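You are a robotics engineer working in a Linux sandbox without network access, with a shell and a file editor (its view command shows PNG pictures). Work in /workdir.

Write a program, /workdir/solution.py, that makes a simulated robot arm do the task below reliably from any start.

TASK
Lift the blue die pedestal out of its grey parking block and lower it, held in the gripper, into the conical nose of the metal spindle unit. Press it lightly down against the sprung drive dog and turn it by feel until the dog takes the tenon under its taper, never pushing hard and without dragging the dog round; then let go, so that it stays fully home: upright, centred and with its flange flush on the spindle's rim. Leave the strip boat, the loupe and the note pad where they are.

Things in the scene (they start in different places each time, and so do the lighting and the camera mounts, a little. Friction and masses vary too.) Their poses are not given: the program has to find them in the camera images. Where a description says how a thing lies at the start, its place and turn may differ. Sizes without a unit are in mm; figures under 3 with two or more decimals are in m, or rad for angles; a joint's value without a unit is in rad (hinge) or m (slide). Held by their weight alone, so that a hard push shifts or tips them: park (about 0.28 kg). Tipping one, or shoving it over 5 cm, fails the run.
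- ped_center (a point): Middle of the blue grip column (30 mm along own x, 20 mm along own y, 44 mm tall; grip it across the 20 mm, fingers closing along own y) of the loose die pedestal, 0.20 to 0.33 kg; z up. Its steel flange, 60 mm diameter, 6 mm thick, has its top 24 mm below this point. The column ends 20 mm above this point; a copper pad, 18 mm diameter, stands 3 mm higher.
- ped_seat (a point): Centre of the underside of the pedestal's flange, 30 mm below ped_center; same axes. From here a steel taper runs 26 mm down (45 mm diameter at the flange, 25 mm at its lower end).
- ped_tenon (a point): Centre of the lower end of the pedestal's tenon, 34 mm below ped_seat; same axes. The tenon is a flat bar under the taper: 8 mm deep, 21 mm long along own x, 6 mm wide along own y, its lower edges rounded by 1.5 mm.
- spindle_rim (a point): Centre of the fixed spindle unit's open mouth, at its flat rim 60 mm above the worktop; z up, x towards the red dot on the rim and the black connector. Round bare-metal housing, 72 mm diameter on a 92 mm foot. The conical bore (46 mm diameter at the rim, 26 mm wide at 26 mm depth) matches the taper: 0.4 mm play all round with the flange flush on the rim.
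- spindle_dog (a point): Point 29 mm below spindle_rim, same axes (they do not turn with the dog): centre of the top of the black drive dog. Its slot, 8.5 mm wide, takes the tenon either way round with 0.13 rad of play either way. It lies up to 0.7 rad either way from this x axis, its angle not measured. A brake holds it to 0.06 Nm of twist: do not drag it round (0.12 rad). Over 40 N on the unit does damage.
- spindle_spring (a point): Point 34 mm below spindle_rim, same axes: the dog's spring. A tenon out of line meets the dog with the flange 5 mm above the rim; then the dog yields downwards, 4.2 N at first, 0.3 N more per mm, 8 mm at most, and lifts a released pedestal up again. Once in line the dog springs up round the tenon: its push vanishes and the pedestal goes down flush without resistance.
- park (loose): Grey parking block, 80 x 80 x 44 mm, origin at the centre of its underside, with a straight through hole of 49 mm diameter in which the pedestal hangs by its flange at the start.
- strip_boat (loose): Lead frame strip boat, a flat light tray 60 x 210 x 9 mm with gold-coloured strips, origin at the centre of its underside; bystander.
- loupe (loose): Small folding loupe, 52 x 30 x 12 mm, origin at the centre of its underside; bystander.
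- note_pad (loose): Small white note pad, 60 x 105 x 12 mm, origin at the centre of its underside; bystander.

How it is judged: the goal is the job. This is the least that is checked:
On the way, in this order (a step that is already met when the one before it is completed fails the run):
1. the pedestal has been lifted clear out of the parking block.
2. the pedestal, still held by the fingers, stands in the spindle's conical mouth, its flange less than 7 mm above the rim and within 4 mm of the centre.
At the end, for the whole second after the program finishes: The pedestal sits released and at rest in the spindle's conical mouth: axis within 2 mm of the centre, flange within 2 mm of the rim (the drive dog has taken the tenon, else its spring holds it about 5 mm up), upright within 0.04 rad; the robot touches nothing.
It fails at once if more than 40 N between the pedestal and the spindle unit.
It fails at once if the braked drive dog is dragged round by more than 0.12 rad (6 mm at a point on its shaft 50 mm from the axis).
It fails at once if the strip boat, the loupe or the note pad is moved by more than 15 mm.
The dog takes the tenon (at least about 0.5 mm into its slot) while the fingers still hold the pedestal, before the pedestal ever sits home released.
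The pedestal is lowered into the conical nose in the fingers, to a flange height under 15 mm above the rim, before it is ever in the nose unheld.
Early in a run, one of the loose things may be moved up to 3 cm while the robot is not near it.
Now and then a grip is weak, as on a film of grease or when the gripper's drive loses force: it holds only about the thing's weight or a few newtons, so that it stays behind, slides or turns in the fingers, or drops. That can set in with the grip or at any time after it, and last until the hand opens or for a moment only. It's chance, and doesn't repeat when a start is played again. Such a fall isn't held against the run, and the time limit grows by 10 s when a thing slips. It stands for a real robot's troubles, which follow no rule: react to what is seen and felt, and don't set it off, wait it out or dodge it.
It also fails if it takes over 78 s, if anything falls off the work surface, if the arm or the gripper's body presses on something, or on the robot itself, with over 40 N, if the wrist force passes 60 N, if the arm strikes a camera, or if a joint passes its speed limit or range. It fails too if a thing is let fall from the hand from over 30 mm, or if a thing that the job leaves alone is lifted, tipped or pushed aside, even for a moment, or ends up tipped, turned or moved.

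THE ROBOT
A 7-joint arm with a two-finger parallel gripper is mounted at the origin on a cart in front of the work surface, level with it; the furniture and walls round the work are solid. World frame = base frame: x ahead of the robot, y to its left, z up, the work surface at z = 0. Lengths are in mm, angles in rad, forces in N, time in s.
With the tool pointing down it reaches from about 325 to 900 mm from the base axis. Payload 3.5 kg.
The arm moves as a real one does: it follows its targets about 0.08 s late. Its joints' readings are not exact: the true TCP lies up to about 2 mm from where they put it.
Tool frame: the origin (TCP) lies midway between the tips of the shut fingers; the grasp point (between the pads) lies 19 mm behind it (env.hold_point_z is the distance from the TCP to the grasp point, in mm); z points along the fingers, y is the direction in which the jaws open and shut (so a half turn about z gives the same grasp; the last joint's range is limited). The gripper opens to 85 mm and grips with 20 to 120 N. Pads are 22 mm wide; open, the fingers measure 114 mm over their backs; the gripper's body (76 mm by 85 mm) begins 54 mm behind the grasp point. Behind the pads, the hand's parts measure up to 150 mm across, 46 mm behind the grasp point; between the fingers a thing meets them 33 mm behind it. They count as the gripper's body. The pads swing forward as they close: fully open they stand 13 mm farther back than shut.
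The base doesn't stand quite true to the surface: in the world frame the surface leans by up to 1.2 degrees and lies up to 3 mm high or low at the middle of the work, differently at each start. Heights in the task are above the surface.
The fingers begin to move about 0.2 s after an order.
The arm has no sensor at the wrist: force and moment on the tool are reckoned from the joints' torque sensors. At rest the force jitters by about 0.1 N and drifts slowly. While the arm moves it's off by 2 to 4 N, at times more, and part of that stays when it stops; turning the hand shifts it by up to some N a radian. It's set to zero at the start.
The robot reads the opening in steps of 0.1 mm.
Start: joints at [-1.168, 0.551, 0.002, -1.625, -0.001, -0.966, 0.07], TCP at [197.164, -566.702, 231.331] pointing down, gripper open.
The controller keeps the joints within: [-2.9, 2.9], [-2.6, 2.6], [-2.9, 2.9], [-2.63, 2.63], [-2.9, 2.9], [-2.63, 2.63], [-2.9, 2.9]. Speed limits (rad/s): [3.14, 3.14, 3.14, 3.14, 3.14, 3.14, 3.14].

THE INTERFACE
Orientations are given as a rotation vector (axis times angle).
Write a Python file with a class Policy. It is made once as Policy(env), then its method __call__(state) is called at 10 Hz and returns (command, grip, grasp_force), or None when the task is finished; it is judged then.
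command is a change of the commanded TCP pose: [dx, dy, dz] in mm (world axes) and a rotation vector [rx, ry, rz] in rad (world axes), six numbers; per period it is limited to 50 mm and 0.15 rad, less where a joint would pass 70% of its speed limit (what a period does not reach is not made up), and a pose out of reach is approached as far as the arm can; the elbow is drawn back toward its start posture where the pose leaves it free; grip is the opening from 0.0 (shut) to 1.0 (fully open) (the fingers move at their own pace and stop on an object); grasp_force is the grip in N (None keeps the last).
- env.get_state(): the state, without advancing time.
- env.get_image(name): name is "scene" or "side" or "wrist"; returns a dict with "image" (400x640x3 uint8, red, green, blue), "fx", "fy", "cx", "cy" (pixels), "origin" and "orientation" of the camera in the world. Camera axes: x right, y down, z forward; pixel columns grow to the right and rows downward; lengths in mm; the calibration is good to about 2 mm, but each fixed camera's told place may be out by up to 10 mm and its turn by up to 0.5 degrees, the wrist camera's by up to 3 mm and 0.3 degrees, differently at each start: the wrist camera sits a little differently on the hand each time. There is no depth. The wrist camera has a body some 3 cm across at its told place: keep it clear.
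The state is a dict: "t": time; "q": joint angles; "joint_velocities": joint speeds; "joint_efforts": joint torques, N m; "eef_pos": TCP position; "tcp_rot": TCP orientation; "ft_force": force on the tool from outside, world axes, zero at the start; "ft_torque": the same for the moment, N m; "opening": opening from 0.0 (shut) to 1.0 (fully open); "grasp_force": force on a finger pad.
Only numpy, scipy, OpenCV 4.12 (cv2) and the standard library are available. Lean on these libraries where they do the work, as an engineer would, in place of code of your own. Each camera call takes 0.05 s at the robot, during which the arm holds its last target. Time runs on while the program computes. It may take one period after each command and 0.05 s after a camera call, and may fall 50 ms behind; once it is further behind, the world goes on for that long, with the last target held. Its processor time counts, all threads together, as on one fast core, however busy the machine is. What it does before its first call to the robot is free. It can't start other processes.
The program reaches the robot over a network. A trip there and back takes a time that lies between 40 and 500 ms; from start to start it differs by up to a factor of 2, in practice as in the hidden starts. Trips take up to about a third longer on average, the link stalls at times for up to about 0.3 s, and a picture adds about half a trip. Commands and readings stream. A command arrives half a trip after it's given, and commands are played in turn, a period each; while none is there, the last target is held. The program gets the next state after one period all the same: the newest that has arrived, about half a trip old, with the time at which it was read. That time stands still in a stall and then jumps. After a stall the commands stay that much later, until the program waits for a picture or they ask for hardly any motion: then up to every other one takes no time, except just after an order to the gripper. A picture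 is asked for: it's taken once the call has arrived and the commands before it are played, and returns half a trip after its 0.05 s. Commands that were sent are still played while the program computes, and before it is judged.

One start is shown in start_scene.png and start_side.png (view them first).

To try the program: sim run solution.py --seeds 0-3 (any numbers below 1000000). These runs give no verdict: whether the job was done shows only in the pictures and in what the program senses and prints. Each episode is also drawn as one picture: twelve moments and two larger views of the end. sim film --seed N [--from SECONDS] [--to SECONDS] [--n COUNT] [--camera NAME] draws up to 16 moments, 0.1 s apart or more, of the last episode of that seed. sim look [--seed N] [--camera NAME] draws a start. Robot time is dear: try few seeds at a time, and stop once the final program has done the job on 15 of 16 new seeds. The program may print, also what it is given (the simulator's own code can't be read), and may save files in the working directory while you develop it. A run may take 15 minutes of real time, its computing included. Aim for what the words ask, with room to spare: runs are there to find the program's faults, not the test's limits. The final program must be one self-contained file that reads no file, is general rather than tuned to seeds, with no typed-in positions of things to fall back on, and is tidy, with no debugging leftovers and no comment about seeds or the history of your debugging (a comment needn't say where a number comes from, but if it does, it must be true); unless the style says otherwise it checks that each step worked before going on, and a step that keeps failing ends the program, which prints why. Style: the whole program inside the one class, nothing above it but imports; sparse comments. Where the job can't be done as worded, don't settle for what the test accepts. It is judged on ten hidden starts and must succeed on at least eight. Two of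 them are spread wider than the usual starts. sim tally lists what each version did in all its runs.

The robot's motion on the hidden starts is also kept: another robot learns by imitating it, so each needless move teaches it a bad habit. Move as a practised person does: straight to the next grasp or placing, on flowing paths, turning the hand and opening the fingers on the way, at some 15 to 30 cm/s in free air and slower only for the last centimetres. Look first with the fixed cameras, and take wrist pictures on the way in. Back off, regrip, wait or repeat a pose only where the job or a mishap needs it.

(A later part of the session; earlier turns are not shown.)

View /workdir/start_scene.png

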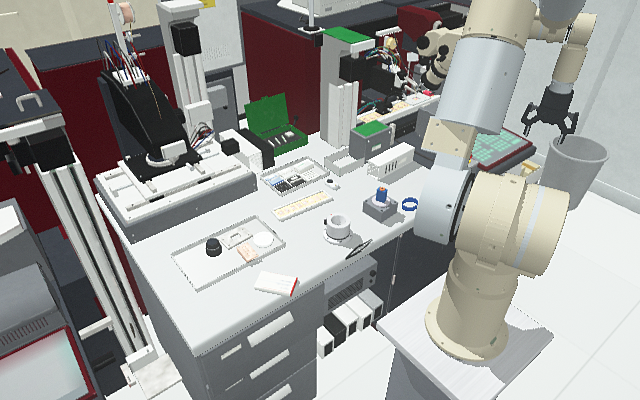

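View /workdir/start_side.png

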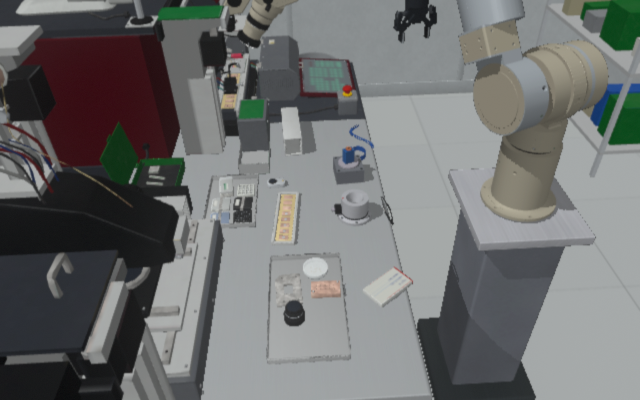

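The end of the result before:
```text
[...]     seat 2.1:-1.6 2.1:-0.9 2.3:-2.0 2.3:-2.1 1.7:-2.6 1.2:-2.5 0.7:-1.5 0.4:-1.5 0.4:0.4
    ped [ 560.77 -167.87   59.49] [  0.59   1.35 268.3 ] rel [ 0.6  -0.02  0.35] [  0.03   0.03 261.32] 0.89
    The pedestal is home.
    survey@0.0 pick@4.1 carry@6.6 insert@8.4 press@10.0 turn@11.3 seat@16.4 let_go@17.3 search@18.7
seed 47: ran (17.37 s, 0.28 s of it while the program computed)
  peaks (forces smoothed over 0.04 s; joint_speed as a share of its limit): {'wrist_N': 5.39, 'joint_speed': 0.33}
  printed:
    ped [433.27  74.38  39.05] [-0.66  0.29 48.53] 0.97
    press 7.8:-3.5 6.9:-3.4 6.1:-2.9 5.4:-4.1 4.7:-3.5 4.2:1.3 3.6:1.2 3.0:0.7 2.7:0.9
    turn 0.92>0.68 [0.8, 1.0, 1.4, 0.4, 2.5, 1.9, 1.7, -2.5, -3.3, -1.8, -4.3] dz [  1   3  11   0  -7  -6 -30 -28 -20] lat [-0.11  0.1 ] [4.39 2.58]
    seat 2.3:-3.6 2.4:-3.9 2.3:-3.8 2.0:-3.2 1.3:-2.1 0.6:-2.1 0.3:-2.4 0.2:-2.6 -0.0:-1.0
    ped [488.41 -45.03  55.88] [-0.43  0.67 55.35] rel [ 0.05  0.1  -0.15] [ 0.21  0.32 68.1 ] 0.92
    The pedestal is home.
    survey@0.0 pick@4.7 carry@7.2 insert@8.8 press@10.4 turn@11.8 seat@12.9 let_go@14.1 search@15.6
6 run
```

```bash
cd /workdir && sim run solution.py --seeds 200-207 2>&1 | tail -60
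```

```bash
cd /workdir && cat solution.py | head -400
```

```bash
cd /workdir && cat solution.py | tail -n +401
```

```text
seed 200: ran (20.14 s, 0.26 s of it while the program computed)
  peaks (forces smoothed over 0.04 s; joint_speed as a share of its limit): {'wrist_N': 9.33, 'joint_speed': 0.19}
  printed:
    The pedestal is home.
seed 201: ran (17.17 s, 0.24 s of it while the program computed)
  peaks (forces smoothed over 0.04 s; joint_speed as a share of its limit): {'wrist_N': 8.85, 'joint_speed': 0.16}
  printed:
    The pedestal is home.
seed 202: ran (22.86 s, 0.23 s of it while the program computed)
  peaks (forces smoothed over 0.04 s; joint_speed as a share of its limit): {'wrist_N': 10.72, 'joint_speed': 0.27}
  printed:
    The pedestal is home.
seed 203: ran (17.55 s, 0.25 s of it while the program computed)
  peaks (forces smoothed over 0.04 s; joint_speed as a share of its limit): {'wrist_N': 15.71, 'joint_speed': 0.35}
  printed:
    The pedestal is home.
seed 204: ran (17.61 s, 0.23 s of it while the program computed)
  peaks (forces smoothed over 0.04 s; joint_speed as a share of its limit): {'wrist_N': 12.65, 'joint_speed': 0.19}
  printed:
    The pedestal is home.
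seed 205: ran (20.31 s, 0.23 s of it while the program computed)
  peaks (forces smoothed over 0.04 s; joint_speed as a share of its limit): {'wrist_N': 8.72, 'joint_speed': 0.18}
  printed:
    The pedestal is home.
seed 206: ran (17.44 s, 0.23 s of it while the program computed)
  peaks (forces smoothed over 0.04 s; joint_speed as a share of its limit): {'wrist_N': 9.84, 'joint_speed': 0.2}
  printed:
    The pedestal is home.
seed 207: ran (19.47 s, 0.27 s of it while the program computed)
  peaks (forces smoothed over 0.04 s; joint_speed as a share of its limit): {'wrist_N': 9.76, 'joint_speed': 0.17}
  printed:
    The pedestal is home.
seed 200 drawn, picture: /workdir/pics/film_106_200.png
seed 201 drawn, picture: /workdir/pics/film_106_201.png
seed 202 drawn, picture: /workdir/pics/film_106_202.png
seed 203 drawn, picture: /workdir/pics/film_106_203.png
seed 204 drawn, picture: /workdir/pics/film_106_204.png
seed 205 drawn, picture: /workdir/pics/film_106_205.png
seed 206 drawn, picture: /workdir/pics/film_106_206.png
seed 207 drawn, picture: /workdir/pics/film_106_207.png
8 run
```

```text
import cv2
import numpy as np
from scipy.ndimage import map_coordinates
from scipy.optimize import least_squares
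from scipy.spatial.transform import Rotation


class Policy:
    """Carries the die pedestal into the spindle and turns it by feel until the dog takes it.

    Poses are 4x4 matrices in mm. The pedestal's frame is at its seat, the spindle's at its rim.
    """

    START_TCP = (197.164, -566.702, 231.331)  # the controller's first target; the first readings miss it by some mm
    WORK_AREA = (560, 0), (260, 480)  # middle and half size of what the fixed cameras search
    ATTEMPTS = 6
    SPEED, TURN_RATE = 280.0, 1.0
    LIGHT_GRIP, FIRM_GRIP = 30.0, 110.0
    JAW_FULL, JAW_CLEAR, JAW_TIGHT, JAW_EMPTY = 85.0, 52.0, 44.0, 18.5
    PARK_HEIGHT, RIM_HEIGHT = 44.0, 60.0
    GRASP_HEIGHT = 14.0  # fingertips above the seat
    LOOK_HEIGHT = 112.0  # fingertips above the seat while looking
    CARRY_HEIGHT = 59.0  # seat above the rim
    PRESS_HEIGHT = 2.5
    SWEEP = 0.92  # just beyond the dog's range and play, so the sweep starts on top of the dog
    SWEEP_STEP, SWEEP_LEAD = 0.03, 0.13
    COLUMN = np.array([[x, y, z] for x in (-14.4, 14.4) for y in (-9.5, 9.5) for z in (7.0, 49.9)])
    FLANGE, PAD = (np.array([[r * np.cos(a), r * np.sin(a), z] for a in np.arange(16) * np.pi / 8 for z in zs])
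                   for r, zs in ((30, (0, 6)), (9, (50, 53))))
    FAINT_MATCH, GOOD_MATCH = 0.4, 0.7  # share of an outline that lies on image edges
    GREY, BLUE = 0, 1

    class Mishap(Exception):
        """A step went wrong in a way that a new grasp may mend."""

    class Failure(Exception):
        """The job cannot go on."""

    def __init__(self, env):
        self.env = env
        self.state = None
        self.target = None
        self.jaw = self.JAW_FULL
        self.grip_force = self.LIGHT_GRIP
        self.holding = False
        self.in_hand = None
        self.angle = 0.0
        self.park = None
        self.mount = None
        self.spindle = None
        self.spindle_known = False
        self.mount_fix = np.eye(4)
        self.script = self.run()

    def __call__(self, state):
        self.state = state
        if self.holding and state["grasp_force"] < 0.8 * self.LIGHT_GRIP:
            self.grip_force = self.FIRM_GRIP  # the pads' force sags as a grip begins to slip
        try:
            return next(self.script, None)
        except (self.Failure, self.Mishap) as why:
            print(f"Stopped: {why}")
            return None

    # ---- the job

    def run(self):
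        pedestal = yield from self.survey()
        for _ in range(self.ATTEMPTS):
            try:
                if not self.holding:
                    yield from self.pick(pedestal)
                if (self.target @ self.in_hand)[2, 2] < 0.2:
                    yield from self.tip_up()
                else:
                    yield from self.carry()
                    yield from self.insert()
            except self.Mishap as why:
                print(f"Mishap: {why}")
                if self.hangs_free():
                    continue
            yield from self.let_go()
            pedestal = yield from self.search()
            if self.is_home(pedestal):
                print("The pedestal is home.")
                return
        raise self.Failure(f"the pedestal is not home after {self.ATTEMPTS} attempts")

    def survey(self):
        """Finds both things in the fixed cameras, then looks closely from above the pedestal."""
        hand = self.tool()
        self.target = self.hand_over(self.pose(self.START_TCP, [0, 0, np.arctan2(hand[1, 0], hand[0, 0])]), 0)
        first = self.picture("wrist")
        self.mount = np.linalg.solve(hand, first["pose"])
        for _ in range(3):
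            fixed = [self.picture(name) for name in ("scene", "side")]
            place = self.spot_pedestal(fixed)
            rim = None if place is None else self.spot_spindle(fixed, *self.WORK_AREA, place)
            if rim is not None:
                break
        else:
            raise self.Failure("the fixed cameras do not show the pedestal and the spindle")
        self.spindle, self.park = self.pose(rim), place.copy()
        towards = (rim - place) * [1, 1, 0]
        place += towards * np.clip(1 - 200 / np.linalg.norm(towards), 0, 0.15)
        yield from self.move(self.hand_over(self.pose(place), self.LOOK_HEIGHT))
        view = self.look()
        self.calibrate([first, view])
        pedestal, match = self.find_pedestal(view, self.standing(self.PARK_HEIGHT), (5, 5, 4, 0.015, 0.015, 0.3))
        if match < self.GOOD_MATCH:
            pedestal = yield from self.search()
        self.park = pedestal[:3, 3]
        # Both stand on the same leaning surface.
        offset = np.linalg.solve(pedestal, [*rim, 1])
        self.spindle = pedestal @ self.pose([*offset[:2], self.RIM_HEIGHT - self.PARK_HEIGHT])
        self.sight_spindle(view)
        return pedestal

    def pick(self, pedestal):
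        if pedestal[2, 2] > 0.9:
            grasp = self.hand_over(pedestal, self.GRASP_HEIGHT)
            self.jaw, approach, speed = self.JAW_CLEAR, 75, 150
        else:
            grasp = self.fallen_grasp(pedestal)
            self.jaw, approach, speed = self.JAW_TIGHT, 60, 25
        grasp = max(grasp, grasp @ self.pose(turn=[0, 0, np.pi]), key=self.facing)
        self.in_hand = np.linalg.solve(grasp, pedestal)
        yield from self.move(grasp @ self.pose([0, 0, -approach]), grasp, speeds=(200, speed), force_limit=12)
        self.jaw = 0.0
        yield from self.wait_for(lambda: self.state["grasp_force"] > 15 or self.opening() < 20, 20)
        yield self.command(self.target)
        self.holding = True
        self.check_grip()

    def fallen_grasp(self, pedestal):
        """A grasp on a lying column: jaws nearly level, the hand leaning a little towards its axis."""
        level = np.arctan2(pedestal[2, 1], pedestal[2, 0])
        to_face = (np.pi / 4 - level) % (np.pi / 2) - np.pi / 4
        lean = np.arccos(pedestal[2, 2])
        column = pedestal @ self.pose([0, 0, 35], [0, 0, level + np.clip(to_face, -0.25, 0.25)])
        grasp = self.hand_over(column @ self.pose(turn=[0, lean - min(lean / 2, 0.47), 0]), -14)
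        tips = np.array([[x, y, z, 1] for x in (-11, 11) for y, z in ((-29, -3), (29, -3), (-17, 0), (17, 0))])
        lowest = np.linalg.solve(self.spindle, grasp @ tips.T)[2].min() + self.RIM_HEIGHT
        return grasp @ self.pose([0, 0, min(0, lowest - 5)])

    def tip_up(self):
        """Rocks a pedestal that lies column down over its flange, so that the column points upwards."""
        pedestal = self.target @ self.in_hand
        hinge = np.cross(pedestal[:3, 2], [0, 0, 1])
        turn = hinge / np.linalg.norm(hinge) * (np.arccos(pedestal[2, 2]) - 1.05)
        about_seat = self.pose(pedestal[:3, 3], turn) @ self.pose(-pedestal[:3, 3]) @ self.target
        yield from self.move(self.pose([0, 0, 15]) @ self.target, self.pose([0, 0, 15]) @ about_seat,
                             about_seat, speeds=(60, 60, 30), force_limit=15)

    def carry(self):
        """Lifts the pedestal and stops just short of the spindle, where its rim is still in view."""
        start = self.target @ self.in_hand
        lifted = self.pose([0, 0, max(0, self.spindle[2, 3] + self.CARRY_HEIGHT - start[2, 3])]) @ self.target
        self.angle = self.sweep_start() if self.spindle_known else self.angle_on_spindle(start)
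        over = self.hand_at(self.CARRY_HEIGHT)
        ahead = over[:2, 0] / np.linalg.norm(over[:2, 0])
        back = start[:2, 3] - self.spindle[:2, 3]
        back -= ahead * max(0, back @ ahead + 0.4 * np.linalg.norm(back) + 10)
        stop = self.pose([*(55 * back / np.linalg.norm(back)), 0]) @ over
        sound = not self.slipped()

        def slipping_early():
            return sound and self.slipped() and np.hypot(*self.change(lifted, self.target)[:2]) < 30

        yield from self.move(lifted, stop, speeds=(180, self.SPEED), until=slipping_early)
        if slipping_early():
            yield from self.put_back(start)

    def put_back(self, place):
        view = self.look(settled=False)
        self.measure_grip(view)
        height = (view["tool"] @ self.in_hand)[2, 3] - place[2, 3]
        if height > 3:
            down = place @ np.linalg.inv(self.in_hand)
            yield from self.move(self.pose([0, 0, height]) @ down, down, speeds=(100, 50), force_limit=10)
        raise self.Mishap("the grip is weak")

    def insert(self):
        view, believed = self.look(), self.in_hand
        self.measure_grip(view)
        if not self.sight_spindle(view) and not self.spindle_known:
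            yield from self.move(self.pose([-40, 0, 100]) @ self.target)
            if not self.sight_spindle(self.look(), reach=300):
                raise self.Failure("the wrist camera does not show the spindle's rim and red dot")
            raise self.Mishap("the spindle was not where it was expected")
        self.angle = self.sweep_start()
        if np.linalg.norm(self.in_hand[:3, 3] - believed[:3, 3]) > 6:
            self.grip_force = self.FIRM_GRIP
        if not self.slipped():
            yield from self.move(self.hand_at(44), self.hand_at(9), speeds=(200, 110),
                                 force_limit=12, until=self.slipped)
        if self.slipped():
            yield from self.lower_warily()
        free, pressed = yield from self.press()
        if pressed - free > 1.2:
            if self.in_hand[2, 2] > -0.99 or abs(self.in_hand[1, 1]) < 0.99 or self.in_hand[2, 3] > 30:
                print("The grip is askew: setting the pedestal on the dog to grasp it again.")
                return
            yield from self.turn(free, pressed)
        yield from self.seat()

    def lower_warily(self):
        """After a slip: measures the grip again right over the mouth, then goes in slowly."""
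        seat = np.linalg.solve(self.spindle, self.target @ self.in_hand)[:3, 3]
        if np.hypot(*seat[:2]) > 5:
            yield from self.move(self.pose([0, 0, max(0, 44 - seat[2])]) @ self.target, self.hand_at(44))
        self.measure_grip(self.look(settled=False))
        yield from self.move(self.hand_at(9), speeds=(30,), force_limit=10)

    def press(self):
        """Presses the tenon on to the dog; returns the force readings before and after."""
        felt, free = [], self.push()
        for height in self.PRESS_HEIGHT + np.r_[np.linspace(5.7, 0.8, 8), 0.3, 0.1, np.zeros(12)]:
            yield self.command(self.hand_at(height))
            felt.append((self.height(), self.push()))
            heights, pushes = np.array(felt).T
            above_dog = (heights > 4.8) & (heights < 11)
            if above_dog.any():
                free = np.percentile(pushes[above_dog], 25)
            if pushes[-1] - min(free, pushes[0]) > 12:
                raise self.Mishap("the pedestal met something hard before the dog")
            if (heights < self.PRESS_HEIGHT + 0.8).sum() >= 3:
                break
        self.check_grip()
        return free, pushes[-3:].mean()

    def turn(self, free, pressed):
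        """Turns until the dog's push vanishes, never far ahead of the newest reading."""
        direction = -np.sign(np.sin(2 * self.angle))
        end = self.angle + direction * (self.SWEEP + 0.78)
        felt, read_at, held_still = [(self.PRESS_HEIGHT, pressed)] * 5, None, 0
        for _ in range(150):
            if self.state["t"] != read_at:
                read_at = self.state["t"]
                felt.append((self.height(), self.push()))
                lately = np.mean(felt[-4:], 0)[1]
                if held_still or sum(self.relief(felt, 2)) > 3.2 or pressed - lately > 3:
                    held_still += 1
                else:
                    pressed += 0.08 * (felt[-4][1] - pressed)
                if held_still == 4:
                    drop, sink = self.relief(felt, 5)
                    if drop > 2 and drop + sink > 4.8 or pressed - lately > 3.5:
                        return
                    if drop + sink < 2.8 and pressed - lately < 2:
                        held_still = 0
                elif held_still == 9:
                    # Turning a taken dog would drag it: go on only if its push is plainly still there.
                    if lately < max(free + 2.5, pressed - 1.8):
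                        return
                    held_still = 0
            lead = direction * np.sin(self.angle - self.angle_on_spindle(self.tool() @ self.in_hand))
            left = direction * (end - self.angle)
            if not held_still:
                if left + lead < 0.01:
                    break
                self.angle += direction * np.clip(min(self.SWEEP_LEAD - lead, left), 0, self.SWEEP_STEP)
            yield self.command(self.hand_at(self.PRESS_HEIGHT))
        raise self.Mishap("the dog did not take the tenon")

    @staticmethod
    def relief(felt, recent):
        """Evidence that the spring let go lately: how far the push dropped, and how clearly the arm sank."""
        before, after = np.array(felt[-recent - 6:-recent]), np.array(felt[-min(recent, 4):])
        height, push = np.median(before, 0)
        sink = (height - after[:, 0].min()) / (0.035 + before[:, 0].std())
        settled = len(felt) - recent > 11
        return push - after[:, 1].mean(), np.clip(sink, 0, 3 if settled else 1.2)

    def seat(self):
        """Lowers the flange until the rim is felt."""
        pushes = []
        for height in [*np.linspace(self.PRESS_HEIGHT, 0.5, 5)[1:], *np.arange(0.3, -5, -0.2)]:
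            yield self.command(self.hand_at(height))
            pushes.append(self.push())
            if len(pushes) > 4 and pushes[-1] - np.median(pushes[2:]) > 3.5:
                return
        raise self.Mishap("the flange did not meet the rim")

    def hangs_free(self):
        """Whether the pedestal is still in the fingers, somewhere it must not be let go."""
        if not self.holding or self.opening() < self.JAW_EMPTY:
            return False
        view = self.look(settled=False)
        self.sight_held(view)
        x, y, height = np.linalg.solve(self.spindle, view["tool"] @ self.in_hand)[:3, 3]
        in_cone, on_surface = np.hypot(x, y) < 5 and height < 9, height < 48 - self.RIM_HEIGHT
        return not (in_cone or on_surface)

    def let_go(self):
        self.holding, self.jaw, self.grip_force = False, self.JAW_CLEAR, self.LIGHT_GRIP
        yield self.command(self.target @ self.pose([0, 0, -0.4]))
        yield from self.wait_for(lambda: self.opening() > 20 and self.state["grasp_force"] < 1, 20)
        rise = max(10, self.spindle[2, 3] + 100 - self.target[2, 3])
        yield from self.move(self.target @ self.pose([0, 0, rise / self.target[2, 2]]), speeds=(200,))

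    def search(self):
        """Finds the released pedestal: under the hand as a rule, else from higher up and then closely."""
        here = self.target[:3, 3] * [1, 1, 0]
        for place in (None, here - [40, 0, 0], self.park * [1, 1, 0], here - [150, 0, 0], here + [100, 0, 0]):
            if place is not None:
                yield from self.move(self.hand_over(self.pose(place), 200))
            pedestal, match = self.sight_loose(self.look())
            if match < self.FAINT_MATCH:
                continue
            far = np.linalg.norm(pedestal[:3, 3] - self.target[:3, 3]) > 150
            if far or match < self.GOOD_MATCH or pedestal[2, 2] < 0.9:
                x, y, z = pedestal[:3] @ [0, 0, 50, 1]
                yield from self.move(self.hand_over(self.pose([x - 50, y, max(z, 70)]), 60))
                pedestal, match = self.sight_loose(self.look())
            if match >= self.GOOD_MATCH:
                return pedestal
        raise self.Failure("the pedestal is out of sight")

    def is_home(self, pedestal):
        seat = np.linalg.solve(self.spindle, pedestal)
        return np.hypot(*seat[:2, 3]) < 2 and seat[2, 3] < 2 and np.hypot(*seat[:2, 2]) < 0.04

    # ---- geometry

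    @staticmethod
    def pose(place=(0, 0, 0), turn=(0, 0, 0)):
        pose = np.eye(4)
        pose[:3, :3] = cv2.Rodrigues(np.array(turn, float))[0]
        pose[:3, 3] = place
        return pose

    @staticmethod
    def change(start, goal):
        turn = Rotation.from_matrix(goal[:3, :3] @ start[:3, :3].T).as_rotvec()
        return np.r_[goal[:3, 3] - start[:3, 3], turn]

    def hand_over(self, pedestal, height):
        return pedestal @ self.pose([0, 0, height], [np.pi, 0, 0])

    def on_spindle(self, height, angle):
        return self.spindle @ self.pose([0, 0, height], [0, 0, angle])

    def hand_at(self, height):
        return self.on_spindle(height, self.angle) @ np.linalg.inv(self.in_hand)

    def angle_on_spindle(self, pedestal):
        x, y, _ = self.spindle[:3, :3].T @ pedestal[:3, 0]
        return np.arctan2(y, x)

    @staticmethod
    def facing(hand):
        """1 where the hand faces away from the base, with its last joint in mid range."""
        return hand[:2, 0] @ hand[:2, 3] / np.linalg.norm(hand[:2, 3])

    def sweep_start(self):
        """The handiest end of the sweep; the tenon fits either way round."""
        def merit(middle, side):
            halfway, start = (self.on_spindle(0, middle + turn) @ np.linalg.inv(self.in_hand) for turn in (0, side))
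            return 2 * self.facing(halfway) + start[:3, 0] @ self.target[:3, 0]

        return sum(max(((middle, side) for middle in (0, np.pi) for side in (-self.SWEEP, self.SWEEP)),
                       key=lambda end: merit(*end)))

    # ---- senses and motion

    def tool(self):
        return self.pose(self.state["eef_pos"], self.state["tcp_rot"])

    def opening(self):
        return self.state["opening"] * self.JAW_FULL

    def push(self):
        return self.state["ft_force"][2]

    def height(self):
        return np.linalg.solve(self.spindle, self.tool() @ self.in_hand)[2, 3]

    def slipped(self):
        return self.grip_force > self.LIGHT_GRIP

    def measure_grip(self, view):
        self.check_grip()
        if not self.sight_held(view):
            raise self.Mishap("the pedestal is not to be seen in the fingers")

    def check_grip(self):
        if self.holding and self.opening() < self.JAW_EMPTY:
            raise self.Mishap("the pedestal is not between the fingers")

    def command(self, pose):
        step = self.change(self.target, pose)
        self.target = pose
        return step, self.jaw / self.JAW_FULL, self.grip_force

    def wait_for(self, condition, periods):
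        for _ in range(periods):
            yield self.command(self.target)
            if condition():
                return
```

```text
        raise self.Failure("the gripper does not follow its order")

    def move(self, *goals, speeds=None, force_limit=30, until=None):
        """Flows through the goals: each leg speeds up while the one before it slows down."""
        start, before = self.target, self.state["ft_force"]
        ramp = np.hanning(8)[1:-1]
        legs, begin = [], 0
        for origin, goal, speed in zip((start, *goals), goals, speeds or [self.SPEED] * len(goals)):
            change = self.change(origin, goal)
            seconds = max(np.linalg.norm(change[:3]) / speed, np.linalg.norm(change[3:]) / self.TURN_RATE)
            periods = int(10 * seconds) + 1
            progress = np.convolve(np.ones(periods), ramp).cumsum()
            legs.append((change, np.r_[np.zeros(begin), progress / progress[-1]]))
            begin += periods + 1
        for i in range(len(legs[-1][1])):
            pose = start.copy()
            for change, progress in legs:
                part = change * progress[min(i, len(progress) - 1)]
                pose[:3, :3] = self.pose(turn=part[3:])[:3, :3] @ pose[:3, :3]
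                pose[:3, 3] += part[:3]
            yield self.command(pose)
            self.check_grip()
            if np.linalg.norm(self.state["ft_force"] - before) > force_limit:
                yield self.command(self.tool())
                raise self.Mishap("the hand met something on its way")
            if until is not None and until():
                return

    # ---- pictures

    def picture(self, name):
        shot = self.env.get_image(name)
        rgb = shot["image"].astype(np.float32)
        sample = rgb[::8, ::8].reshape(-1, 3)
        white = np.median(sample[sample.sum(1) >= np.median(sample.sum(1))], 0)
        rgb *= white.mean() / white
        planes = [rgb.mean(2), rgb[..., 2] - rgb[..., 0]]
        return {
            "pose": self.pose(shot["origin"], shot["orientation"]),
            "focal": np.array([shot["fx"], shot["fy"]]),
            "centre": np.array([shot["cx"], shot["cy"]]),
            "rgb": rgb,
            "planes": np.stack([cv2.GaussianBlur(plane, (0, 0), 0.6) for plane in planes]),
            "clear": np.ones(rgb.shape[:2], np.uint8),
        }

    def look(self, settled=True):
        """A wrist picture with the fingers masked."""
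        view = self.picture("wrist")
        self.state = self.env.get_state()
        if settled and np.linalg.norm(self.change(self.target, self.tool())[:3]) > 1.5:
            self.target = self.tool()  # the controller has cut a motion short
        view["tool"] = view["pose"] @ np.linalg.inv(self.mount)
        view["pose"] = view["pose"] @ self.mount_fix
        if self.opening() < 80:
            gap, tip = self.opening() / 2, -13 * (self.opening() / self.JAW_FULL) ** 2
            for side, inner in ((1, gap + 0.5), (-1, gap + 10)):
                for xs, ys, zs in (((-12, 11), (inner, gap + 14), (-40, 0)), ((-20, 14), (inner, 70), (-70, -38))):
                    box = [[x, side * y, tip + z] for x in xs for y in ys for z in zs]
                    self.hide(view, view["tool"], np.array(box))
        return view

    @staticmethod
    def project(view, pose, points):
        seen = np.linalg.solve(view["pose"], pose)
        points = points @ seen[:3, :3].T + seen[:3, 3]
        return points[..., :2] / points[..., 2:] * view["focal"] + view["centre"]

    @staticmethod
    def at_height(view, pixel, z):
        ray = view["pose"][:3, :3] @ [*((pixel - view["centre"]) / view["focal"]), 1]
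        eye = view["pose"][:3, 3]
        return eye + ray * (z - eye[2]) / ray[2]

    def hide(self, view, pose, points):
        hull = cv2.convexHull(np.rint(self.project(view, pose, points)).astype(np.int32))
        cv2.fillConvexPoly(view["clear"], hull, 0)

    @staticmethod
    def colours(view):
        """Masks of the blue and the copper pixels."""
        red, green, blue = cv2.split(view["rgb"])
        return (blue - red > 7 + 0.18 * blue), (red - blue > 8 + 0.25 * red) & (red > 1.2 * green)

    # ---- coarse search on a 2 mm grid over the surface

    @staticmethod
    def grid(middle, reach):
        axes = [np.arange(m - r, m + r, 2.0) for m, r in zip(middle, reach)]
        return np.dstack(np.meshgrid(*axes, [0.0], indexing="ij"))

    def from_above(self, view, image, grid, z):
        pixels = self.project(view, self.pose([0, 0, z]), grid).astype(np.float32)
        return cv2.remap(image.astype(np.float32), pixels, None, cv2.INTER_LINEAR)

    @staticmethod
    def peak(scores, grid, least):
        """Where the cameras' scores agree, allowing for the errors of their told poses."""
        slack = np.ones((13, 13) if len(scores) > 1 else (1, 1), np.uint8)
        total = np.mean([cv2.dilate(score, slack) for score in scores], 0)
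        if total.max() < least:
            return None
        near = np.linalg.norm(grid - grid.reshape(-1, 3)[total.argmax()], axis=2) < 25
        tops = [np.where(near, score, -1) for score in scores]
        return np.average([grid.reshape(-1, 3)[top.argmax()] for top in tops], 0,
                          [max(top.max(), 1e-3) for top in tops])

    def spot_pedestal(self, views):
        grid, scores = self.grid(*self.WORK_AREA), []
        for view in views:
            blue = self.colours(view)[0]
            column = np.mean([self.from_above(view, blue, grid, z) for z in (58, 68, 78)], 0)
            pad = np.clip(self.from_above(view, -view["planes"][self.BLUE], grid, 97) / 40, 0, 1)
            scores.append(cv2.blur(column * (0.2 + pad), (3, 3)))
        place = self.peak(scores, grid, 0.35)
        return None if place is None else place + [0, 0, self.PARK_HEIGHT]

    def spot_spindle(self, views, middle, reach, pedestal):
        """Correlates edge directions with the rim's circles and the near halves of the foot's."""
        grid, scores = self.grid(middle, reach), []
        steps = np.arange(-26, 27) * 2.0
        offsets = steps[:, None] + 1j * steps + 1e-9
        for view in views:
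            near = (offsets / complex(*(view["pose"][:2, 3] - middle))).real > 0
            brightness, score = np.log(view["rgb"].mean(2) + 20), 0
            for z, radii, shown in ((self.RIM_HEIGHT, (23, 36), 1), (12, (36,), near), (5, (46,), near)):
                image = cv2.GaussianBlur(self.from_above(view, brightness, grid, z), (0, 0), 0.8)
                slope = cv2.Sobel(image, -1, 0, 1) + 1j * cv2.Sobel(image, -1, 1, 0)
                edge = slope ** 2 / (abs(slope) ** 2 + 0.03 ** 2) * self.from_above(view, view["clear"], grid, z)
                rings = [shown * np.exp(-((abs(offsets) - radius) / 1.5) ** 2 / 2) for radius in radii]
                kernel = sum(ring / ring.sum() for ring in rings) * (offsets / abs(offsets)) ** 2 / 4
                for part in (np.real, np.imag):
                    score += cv2.filter2D(part(edge).astype(np.float32), -1, part(kernel),
                                          borderType=cv2.BORDER_CONSTANT)
            scores.append(score * (np.linalg.norm(grid[..., :2] - pedestal[:2], axis=2) > 70))
        place = self.peak(scores, grid, 0.25)
        return None if place is None else place + [0, 0, self.RIM_HEIGHT]

    # ---- outlines: rows of point, tangent, image plane and sign of the step (0 for either)

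    def circle(self, radius, z, plane=GREY, sign=0, count=72):
        angles = np.arange(count) * 2 * np.pi / count
        cos, sin, one = np.cos(angles), np.sin(angles), np.ones(count)
        return np.c_[radius * cos, radius * sin, z * one, -sin, cos, 0 * one, plane * one, sign * one]

    @staticmethod
    def line(start, end, plane, sign, count=10):
        along = np.subtract(end, start)
        points = start + np.linspace(0.15, 0.85, count)[:, None] * along
        return np.c_[points, np.tile([*along / np.linalg.norm(along), plane, sign], (count, 1))]

    def pad_outline(self, view, pose):
        """The visible edges of the fully open finger pads, in the tool frame."""
        lines = []
        for s in (1, -1):
            lines += [self.line([8.9, 49 * s, -9.6], [8.9, 42.5 * s, -9.6], self.GREY, s, 6),
                      self.line([8, 42.9 * s, -9.6], [-8, 42.9 * s, -9.6], self.GREY, s),
                      self.line([-11.7, 42.9 * s, -16], [-11.7, 42.9 * s, -45], self.GREY, s),
                      self.line([10.5, 44.3 * s, -16], [10.5, 44.3 * s, -50], self.GREY, -s),
                      self.line([10.5, 49.3 * s, -28], [10.5, 49.3 * s, -50], self.GREY, s)]
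        return np.vstack(lines)

    def rim_outline(self, view, pose):
        return np.vstack([self.circle(23.2, 1), self.circle(35.8, 1, count=90)])

    def pedestal_outline(self, view, pose):
        def beside(outline, solid):
            hull = cv2.convexHull(self.project(view, pose, solid).astype(np.float32))
            pixels = self.project(view, pose, outline[:, :3]).tolist()
            return outline[[cv2.pointPolygonTest(hull, pixel, False) < 0 for pixel in pixels]]

        eye = np.linalg.solve(pose, view["pose"][:, 3])
        corners = self.project(view, pose, self.COLUMN).astype(np.float32)
        hull = self.COLUMN[cv2.convexHull(corners, clockwise=True, returnPoints=False).ravel()]
        column = np.vstack([self.line(a, b, self.BLUE, -1) for a, b in zip(hull, np.roll(hull, -1, 0))])
        if eye[2] < 3:
            taper = np.vstack([self.circle(24, 0), self.circle(14, -27)])[:, :3]
            return np.vstack([beside(column, self.FLANGE * 1.05), beside(self.circle(29.5, 0), taper)])
        flange = self.circle(29.5, 6)
        if pose[2, 2] > 0.9:
            flange[flange[:, :2] @ eye[:2] > 29.5 * 50, 7] = -1  # where its darker side shows
        pad = self.circle(8.7, 53.2, self.BLUE, 1, 30)
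        pad[pad[:, :2] @ eye[:2] > 8.7 ** 2, 2] = 50.7  # on the near side its foot borders the blue
        return np.vstack([column, beside(flange, self.COLUMN * 1.12), pad if eye[2] > 100 else pad[:0]])

    # ---- fine measurement

    def edges(self, view, pose, outline, reach):
        """Image edges within reach pixels of the outline: points, pixels, normals, number sought."""
        pixels = self.project(view, pose, outline[:, :3])
        clear = map_coordinates(view["clear"], pixels.T[::-1], order=0) > 0
        outline, pixels = outline[clear], pixels[clear]
        along = self.project(view, pose, outline[:, :3] + 0.1 * outline[:, 3:6]) - pixels
        along /= np.linalg.norm(along, axis=1, keepdims=True)
        normals = np.c_[-along[:, 1], along[:, 0]]
        steps = np.arange(-reach - 1, reach + 1.1, 0.5)
        probes = (pixels[:, None, None] + steps[:, None, None] * normals[:, None, None]
                  + np.array([[-1], [0], [1]]) * along[:, None, None])
        plane = np.broadcast_to(outline[:, 6, None, None], probes.shape[:3])
        profile = map_coordinates(view["planes"], [plane, probes[..., 1], probes[..., 0]],
                                  order=1, mode="nearest").mean(2)
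        slope = profile[:, 2:] - profile[:, :-2]
        slope = np.where(outline[:, 7:] == 0, abs(slope), slope * outline[:, 7:])
        left, middle, right = slope[:, :-2], slope[:, 1:-1], slope[:, 2:]
        noise = np.where(outline[:, 6:7] == self.GREY, 1.5, 5.0)
        peaks = (middle >= left) & (middle > right) & (middle > noise)
        score = peaks * np.minimum(middle, 8 * noise) * np.exp(-0.7 * (steps[2:-2] / reach) ** 2)
        shift = steps[2:-2] + 0.25 * (left - right) / np.minimum(left - 2 * middle + right, -1e-6)
        pixels = pixels + np.take_along_axis(shift, score.argmax(1)[:, None], 1) * normals
        found = peaks.any(1)
        return outline[found, :3], pixels[found], normals[found], len(outline)

    def fit(self, views, outline, guess, spread, reaches=(5, 3, 2, 1.5)):
        """Refines a pose on image edges; returns it and the share of the outline that matches."""
        def posed(x):
            return guess @ self.pose(*np.split(x * spread, 2))

        def errors(x):
            pose = posed(x)
            return np.concatenate([((self.project(view, pose, points) - pixels) * normals).sum(1)
                                   for view, (points, pixels, normals, _) in zip(views, matches)])

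        def residuals(x, scale):
            error = errors(x) / scale
            return np.r_[np.sign(error) * np.sqrt(np.log1p(error ** 2)) * scale / 0.4, x]

        x = np.zeros(6)
        for reach in reaches:
            matches = [self.edges(view, posed(x), outline(view, posed(x)), reach) for view in views]
            x = least_squares(residuals, x, method="lm", xtol=1e-3, ftol=1e-3, args=(reach / 4,)).x
        return posed(x), (abs(errors(x)) < 0.8).sum() / max(80, sum(match[3] for match in matches))

    def calibrate(self, views):
        """Corrects the wrist camera's told place on the hand by where the open pads appear."""
        on_hand = [dict(view, pose=self.mount) for view in views]
        shift, match = self.fit(on_hand, self.pad_outline, np.eye(4), [2, 2, 2, 0.002, 0.002, 0.002], (8, 5, 3, 1.5))
        if match < 0.5:
            raise self.Failure("the wrist camera does not show the finger pads")
        self.mount_fix = np.linalg.solve(shift @ self.mount, self.mount)
        for view in views:
            view["pose"] = view["pose"] @ self.mount_fix

    def standing(self, height):
        return [self.pose([0, 0, height], [0, 0, turn]) for turn in np.arange(0, np.pi, 0.13)]

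    def fallen(self):
        return [self.pose([0, 0, 28], [0, 0, heading]) @ self.pose(turn=[0, lean, 0]) @ self.pose(turn=[0, 0, roll])
                for lean in (0.5, 1.0, 1.55, 1.9) for heading in np.arange(0, 6.2, 0.35)
                for roll in np.arange(0, 3, 0.52)]

    def likeness(self, view, pose, window, corner):
        """How well the pedestal's blue (1) and copper (2) parts, drawn at a pose, cover a window's."""
        parts = [(self.FLANGE, 0), (self.COLUMN, 1), (self.PAD, 2)]
        eye = np.linalg.solve(pose, view["pose"][:, 3])[2]
        order = (0, 1, 2) if eye > 50 else (2, 0, 1) if eye > 6 else (2, 1, 0)
        drawn = np.zeros_like(window)
        for points, colour in (parts[i] for i in order):
            pixels = np.rint(self.project(view, pose, points) - corner).astype(np.int32)
            cv2.fillConvexPoly(drawn, cv2.convexHull(pixels), colour)
        return np.count_nonzero(drawn & window) / max(1, np.count_nonzero(drawn | window))

    def find_pedestal(self, view, postures, spread):
        """Pins each posture (a turn and a height) to each copper or blue patch, and refines the best."""
        blue, copper = self.colours(view)
        coded = np.pad((blue + 2 * copper).astype(np.uint8), 80)
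        best, best_match = None, 0.0
        for mask, anchor, least in ((copper, 53, 50), (blue, 31, 250)):
            _, _, boxes, centres = cv2.connectedComponentsWithStats(mask.astype(np.uint8))
            trials = []
            for centre in centres[1:][boxes[1:, cv2.CC_STAT_AREA] >= least]:
                left, top = centre.astype(int)
                window = coded[top:top + 160, left:left + 160]
                if (window == 1).sum() < 100 or (window == 2).sum() < 10:
                    continue
                for posture in postures:
                    guess, point = posture.copy(), posture[:3] @ [0, 0, anchor, 1]
                    guess[:3, 3] += self.at_height(view, centre, point[2]) - point
                    trials.append((self.likeness(view, guess, window, (left - 80, top - 80)), guess))
            for _, guess in sorted(trials, key=lambda trial: -trial[0])[:8]:
                pose, match = self.fit([view], self.pedestal_outline, guess, spread)
                if match > 0.85:
                    return pose, match
                if match > best_match:
                    best, best_match = pose, match
        return best, best_match

    def sight_loose(self, view):
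        standing = self.standing(self.spindle[2, 3] + 2) + self.standing(self.park[2])
        pedestal, match = self.find_pedestal(view, standing, (5, 5, 4, 0.04, 0.04, 0.3))
        if match < self.GOOD_MATCH:
            pedestal, match = max((pedestal, match), self.find_pedestal(view, self.fallen(), (8, 8, 8, 0.2, 0.2, 0.3)),
                                  key=lambda found: found[1])
        if match and np.linalg.solve(self.spindle, pedestal)[2, 3] < 12 - self.RIM_HEIGHT:
            return pedestal, min(match, self.FAINT_MATCH)  # sunk into the surface
        return pedestal, match

    def sight_held(self, view):
        """Measures how the pedestal sits in the fingers, and masks it in the view."""
        expected = view["tool"] @ self.in_hand
        pedestal, match = self.fit([view], self.pedestal_outline, expected, [2, 0.5, 3, 0.005, 0.02, 0.01])
        if match < self.GOOD_MATCH:
            pivot = view["tool"] @ self.pose([0, 0, -19])
            postures = [pivot @ self.pose([0, 0, slide], [0, swing, 0]) @ np.linalg.solve(pivot, expected)
                        @ self.pose(turn=[0, 0, roll])
                        for slide in (-8, 0, 8, 16, 24, 32) for swing in np.linspace(-0.6, 0.6, 7)
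                        for roll in np.linspace(-0.6, 0.6, 5)]
            pedestal, match = self.find_pedestal(view, postures, (4, 4, 4, 0.1, 0.1, 0.15))
            if match < 0.6 or np.linalg.norm(pedestal[:3] @ [0, 0, 30, 1] - pivot[:3, 3]) > 50:
                return False
        self.in_hand = np.linalg.solve(view["tool"], pedestal)
        self.hide(view, pedestal, self.FLANGE * 1.08)
        self.hide(view, pedestal, self.COLUMN)
        return True

    def sight_spindle(self, view, reach=76):
        guess = self.spindle.copy()
        if not self.spindle_known:
            place = self.spot_spindle([view], guess[:2, 3], (reach, reach), self.park)
            if place is None:
                return False
            guess[:3, 3] = self.at_height(view, self.project(view, np.eye(4), place), guess[2, 3])
        spindle, match = self.fit([view], self.rim_outline, guess, [3, 3, 1.5, 0.003, 0.003, 1e-3])
        if match < 0.5:
            return False
        band = np.vstack([self.circle(radius, 1, count=360)[:, :3] for radius in (31, 32, 33)])
        red, green, blue = cv2.split(view["rgb"])
        pixels = self.project(view, spindle, band).T[::-1]
        redness = map_coordinates((red - np.maximum(green, blue)) * view["clear"], pixels, order=1)
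        dot = (redness > max(30, 0.4 * redness.max())) & (np.linalg.norm(band - band[redness.argmax()], axis=1) < 5)
        if dot.any():
            spindle = spindle @ self.pose(turn=[0, 0, np.arctan2(*band[dot, :2].mean(0)[::-1])])
        elif not self.spindle_known:
            return False
        self.spindle, self.spindle_known = spindle, True
        return True
```

```bash
cd /workdir && sim run solution.py --seeds 208-215 2>&1 | tail -60
```

View /workdir/pics/film_106_203.png

```text
seed 208: ran (17.7 s, 0.23 s of it while the program computed)
  peaks (forces smoothed over 0.04 s; joint_speed as a share of its limit): {'wrist_N': 11.97, 'joint_speed': 0.21}
  printed:
    The pedestal is home.
seed 209: ran (20.77 s, 0.25 s of it while the program computed)
  peaks (forces smoothed over 0.04 s; joint_speed as a share of its limit): {'wrist_N': 9.8, 'joint_speed': 0.16}
  printed:
    The pedestal is home.
seed 210: ran (21.12 s, 0.24 s of it while the program computed)
  peaks (forces smoothed over 0.04 s; joint_speed as a share of its limit): {'wrist_N': 10.6, 'joint_speed': 0.26}
  printed:
    The pedestal is home.
seed 211: ran (20.39 s, 0.23 s of it while the program computed)
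  peaks (forces smoothed over 0.04 s; joint_speed as a share of its limit): {'wrist_N': 12.73, 'joint_speed': 0.18}
  printed:
    The pedestal is home.
seed 212: ran (18.99 s, 0.23 s of it while the program computed)
  peaks (forces smoothed over 0.04 s; joint_speed as a share of its limit): {'wrist_N': 12.69, 'joint_speed': 0.33}
  printed:
    The pedestal is home.
seed 213: ran (19.22 s, 0.21 s of it while the program computed)
  peaks (forces smoothed over 0.04 s; joint_speed as a share of its limit): {'wrist_N': 10.09, 'joint_speed': 0.38}
  printed:
    The pedestal is home.
seed 214: stopped at 4.21 s: the arm or the gripper's body pressed on something with over 40 N (arm wrist2 on bonder_c2) (4.21 s, 0.22 s of it while the program computed)
  peaks (forces smoothed over 0.04 s; joint_speed as a share of its limit): {'wrist_N': 4.97, 'joint_speed': 0.26}
seed 215: ran (20.37 s, 0.2 s of it while the program computed)
  peaks (forces smoothed over 0.04 s; joint_speed as a share of its limit): {'wrist_N': 10.52, 'joint_speed': 0.24}
  printed:
    The pedestal is home.
seed 208 drawn, picture: /workdir/pics/film_114_208.png
seed 209 drawn, picture: /workdir/pics/film_114_209.png
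seed 210 drawn, picture: /workdir/pics/film_114_210.png
seed 211 drawn, picture: /workdir/pics/film_114_211.png
seed 212 drawn, picture: /workdir/pics/film_114_212.png
seed 213 drawn, picture: /workdir/pics/film_114_213.png
seed 214 drawn, picture: /workdir/pics/film_114_214.png
seed 215 drawn, picture: /workdir/pics/film_114_215.png
8 run
```

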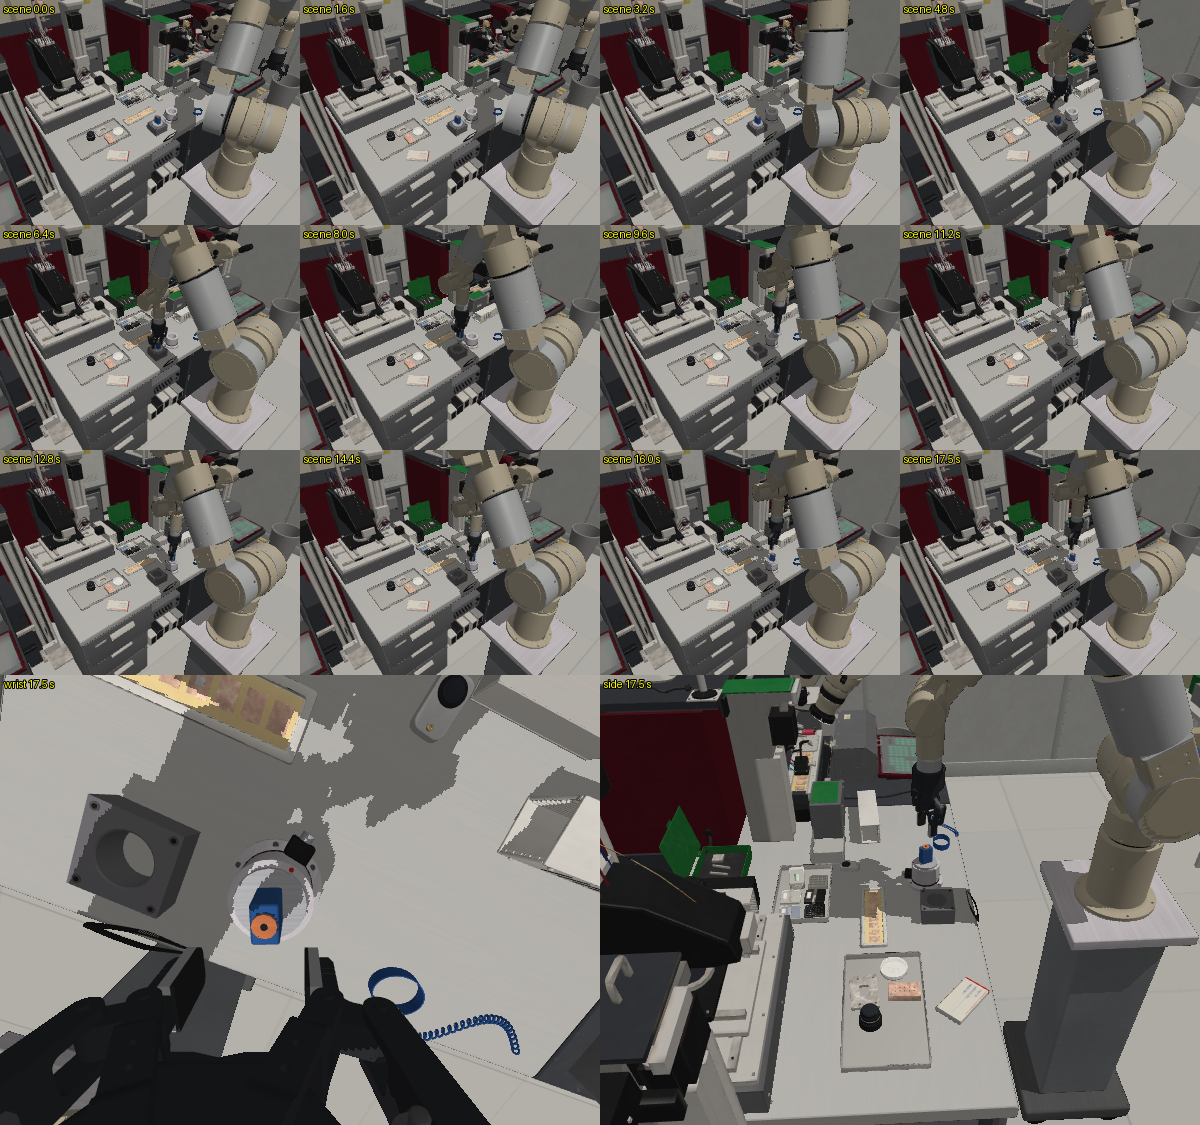

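View /workdir/pics/film_114_214.png

```bash
cd /workdir && ls; cat dev.py; sim look --seed 214 --camera side; sim look --seed 214 --camera scene
```

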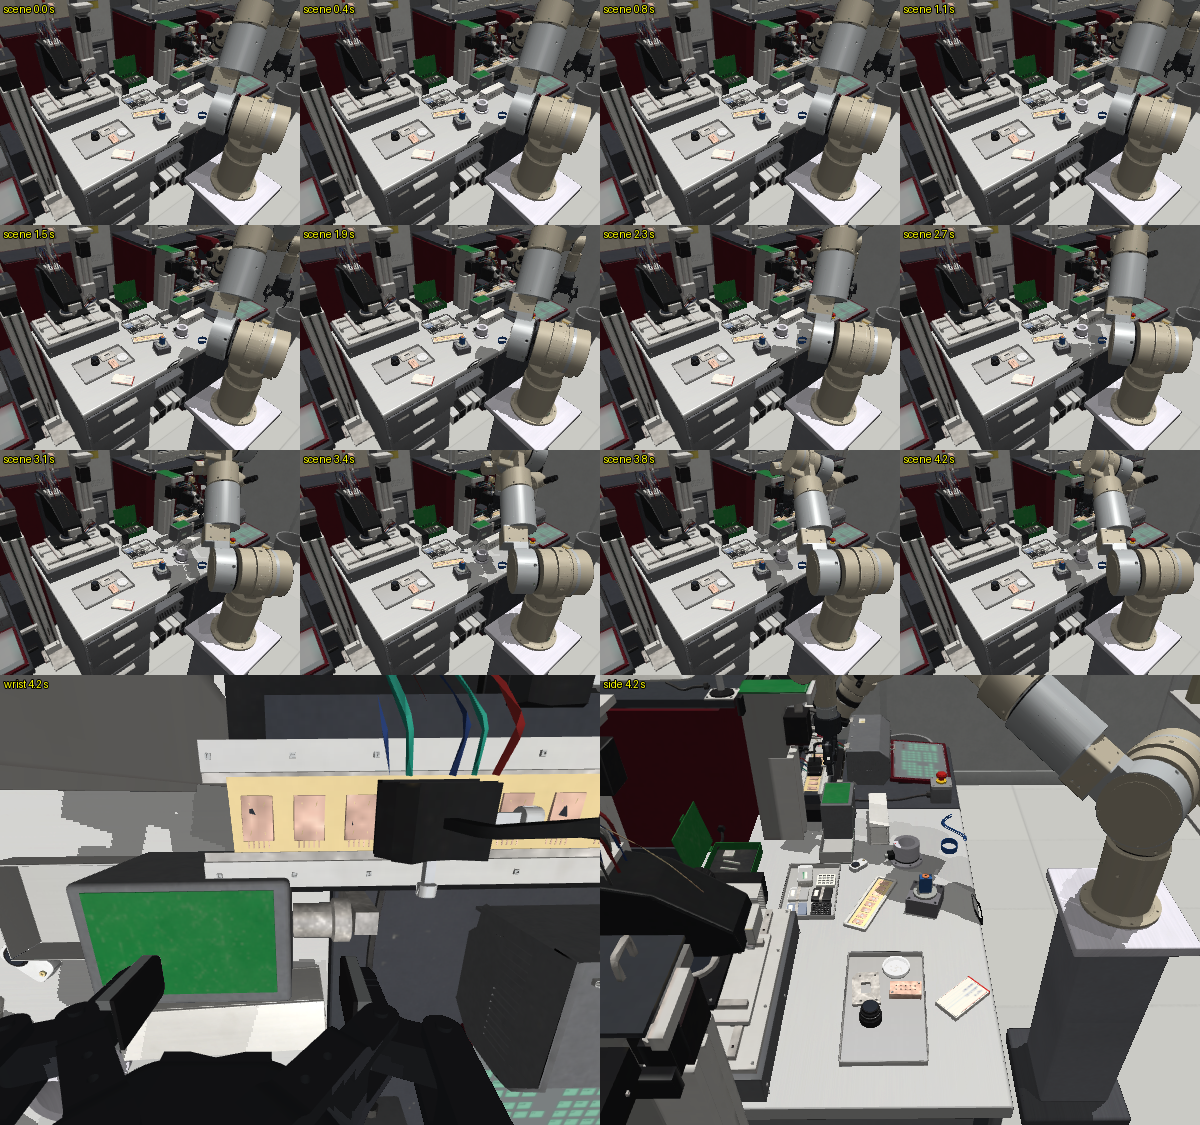

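```text
ba.pkl
ba.py
ba2.py
c.py
chk.py
co.py
co2.py
d
dev.py
drop.py
ed.py
ev.py
o.txt
obs.pkl
old
padcal.py
pics
plot.py
probe.py
probe2.py
probe3.py
rep.py
sag.py
scene.png
side.png
solution.py
start_scene.png
start_side.png
t.py
t2.py
t3.py
truth0.pkl
v.py
vis.py
w.png
w2.png
import pickle,time,os
import numpy as np
ns={};exec(open('/workdir/solution.py').read(),ns);Base=ns['Policy'];Rotation=ns['Rotation']
np.set_printoptions(precision=2,suppress=True,linewidth=170)
class Env:
    def __init__(s,e): s.e=e;s.pics=[]
    def get_state(s): return s.e.get_state()
    def get_image(s,n):
        c=s.e.get_image(n);s.pics.append((n,c,s.e.get_state()));return c
def show(T): return '%s %s'%(T[:3,3],Rotation.from_matrix(T[:3,:3]).as_euler('xyz')*100)
class Policy(Base):
    def __init__(s,env):
        s.log=[];s.tag='';s.marks=[];super().__init__(Env(env))
    def __call__(s,st):
        r=super().__call__(st)
        h=a=np.nan
        if s.in_hand is not None: h=s.height();a=s.angle_on_spindle(s.tool()@s.in_hand)
        s.log.append((s.tag,st,s.target,h,a))
        if r is None:
            print(' '.join(s.marks))
            print('saved',s.save())
        return r
    def save(s):
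        k='%d'%(abs(s.env.pics[1][1]['origin'][0])*100)
        pickle.dump(dict(log=s.log,pics=s.env.pics,spindle=s.spindle),open(f'/workdir/d/r{k}.pkl','wb'));return k
    def fit(s,views,outline,*a):
        T,m=super().fit(views,outline,*a);s.last=m
        return T,m
    def find_pedestal(s,*a,**k):
        T,m=super().find_pedestal(*a,**k)
        if m<.7: s.save()
        print('ped',None if T is None else (show(T)+' rel '+show(np.linalg.solve(s.spindle,T)) if s.in_hand is not None else show(T)),'%.2f'%m);return T,m
    def sight_spindle(s,v,**k):
        s.last=0;r=super().sight_spindle(v,**k);print('spindle',r,show(s.spindle),'%.2f'%s.last);return r
    def sight_held(s,v):
        h=s.in_hand
        try: return super().sight_held(v)
        finally: print('held',show(np.linalg.solve(h,s.in_hand)),'%.2f'%s.last)
def wrap(n):
    def f(s,*a):
        s.tag=n;s.marks.append('%s@%.1f'%(n,s.state['t']));k=len(s.log)
        try: return (yield from getattr(Base,n)(s,*a))
        finally:
            L=s.log[k:]
            g=[l[1]['grasp_force'] for l in L]
            if n in('carry','insert') and g and min(g)<26: print('  WEAK',n,np.round(g).astype(int).tolist())
            if n in('press','seat'): print(n,' '.join('%.1f:%.1f'%(l[3],l[1]['ft_force'][2]) for l in L[-9:]))
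            if n=='turn' and L: print(n,'%.2f>%.2f'%(L[0][4],s.angle),np.array([l[1]['ft_force'][2] for l in L[-12:]]).round(1).tolist(),'dz',np.round([100*(l[3]-2.5) for l in L[-9:]]).astype(int),'lat',np.linalg.solve(s.spindle,s.tool()@s.in_hand)[:2,3],s.state['ft_force'][:2])
    setattr(Policy,n,f)
for n in 'survey pick tip_up carry insert press turn seat let_go search'.split():
    if hasattr(Base,n): wrap(n)
picture: /workdir/pics/look_3.png
picture: /workdir/pics/look_4.png
```

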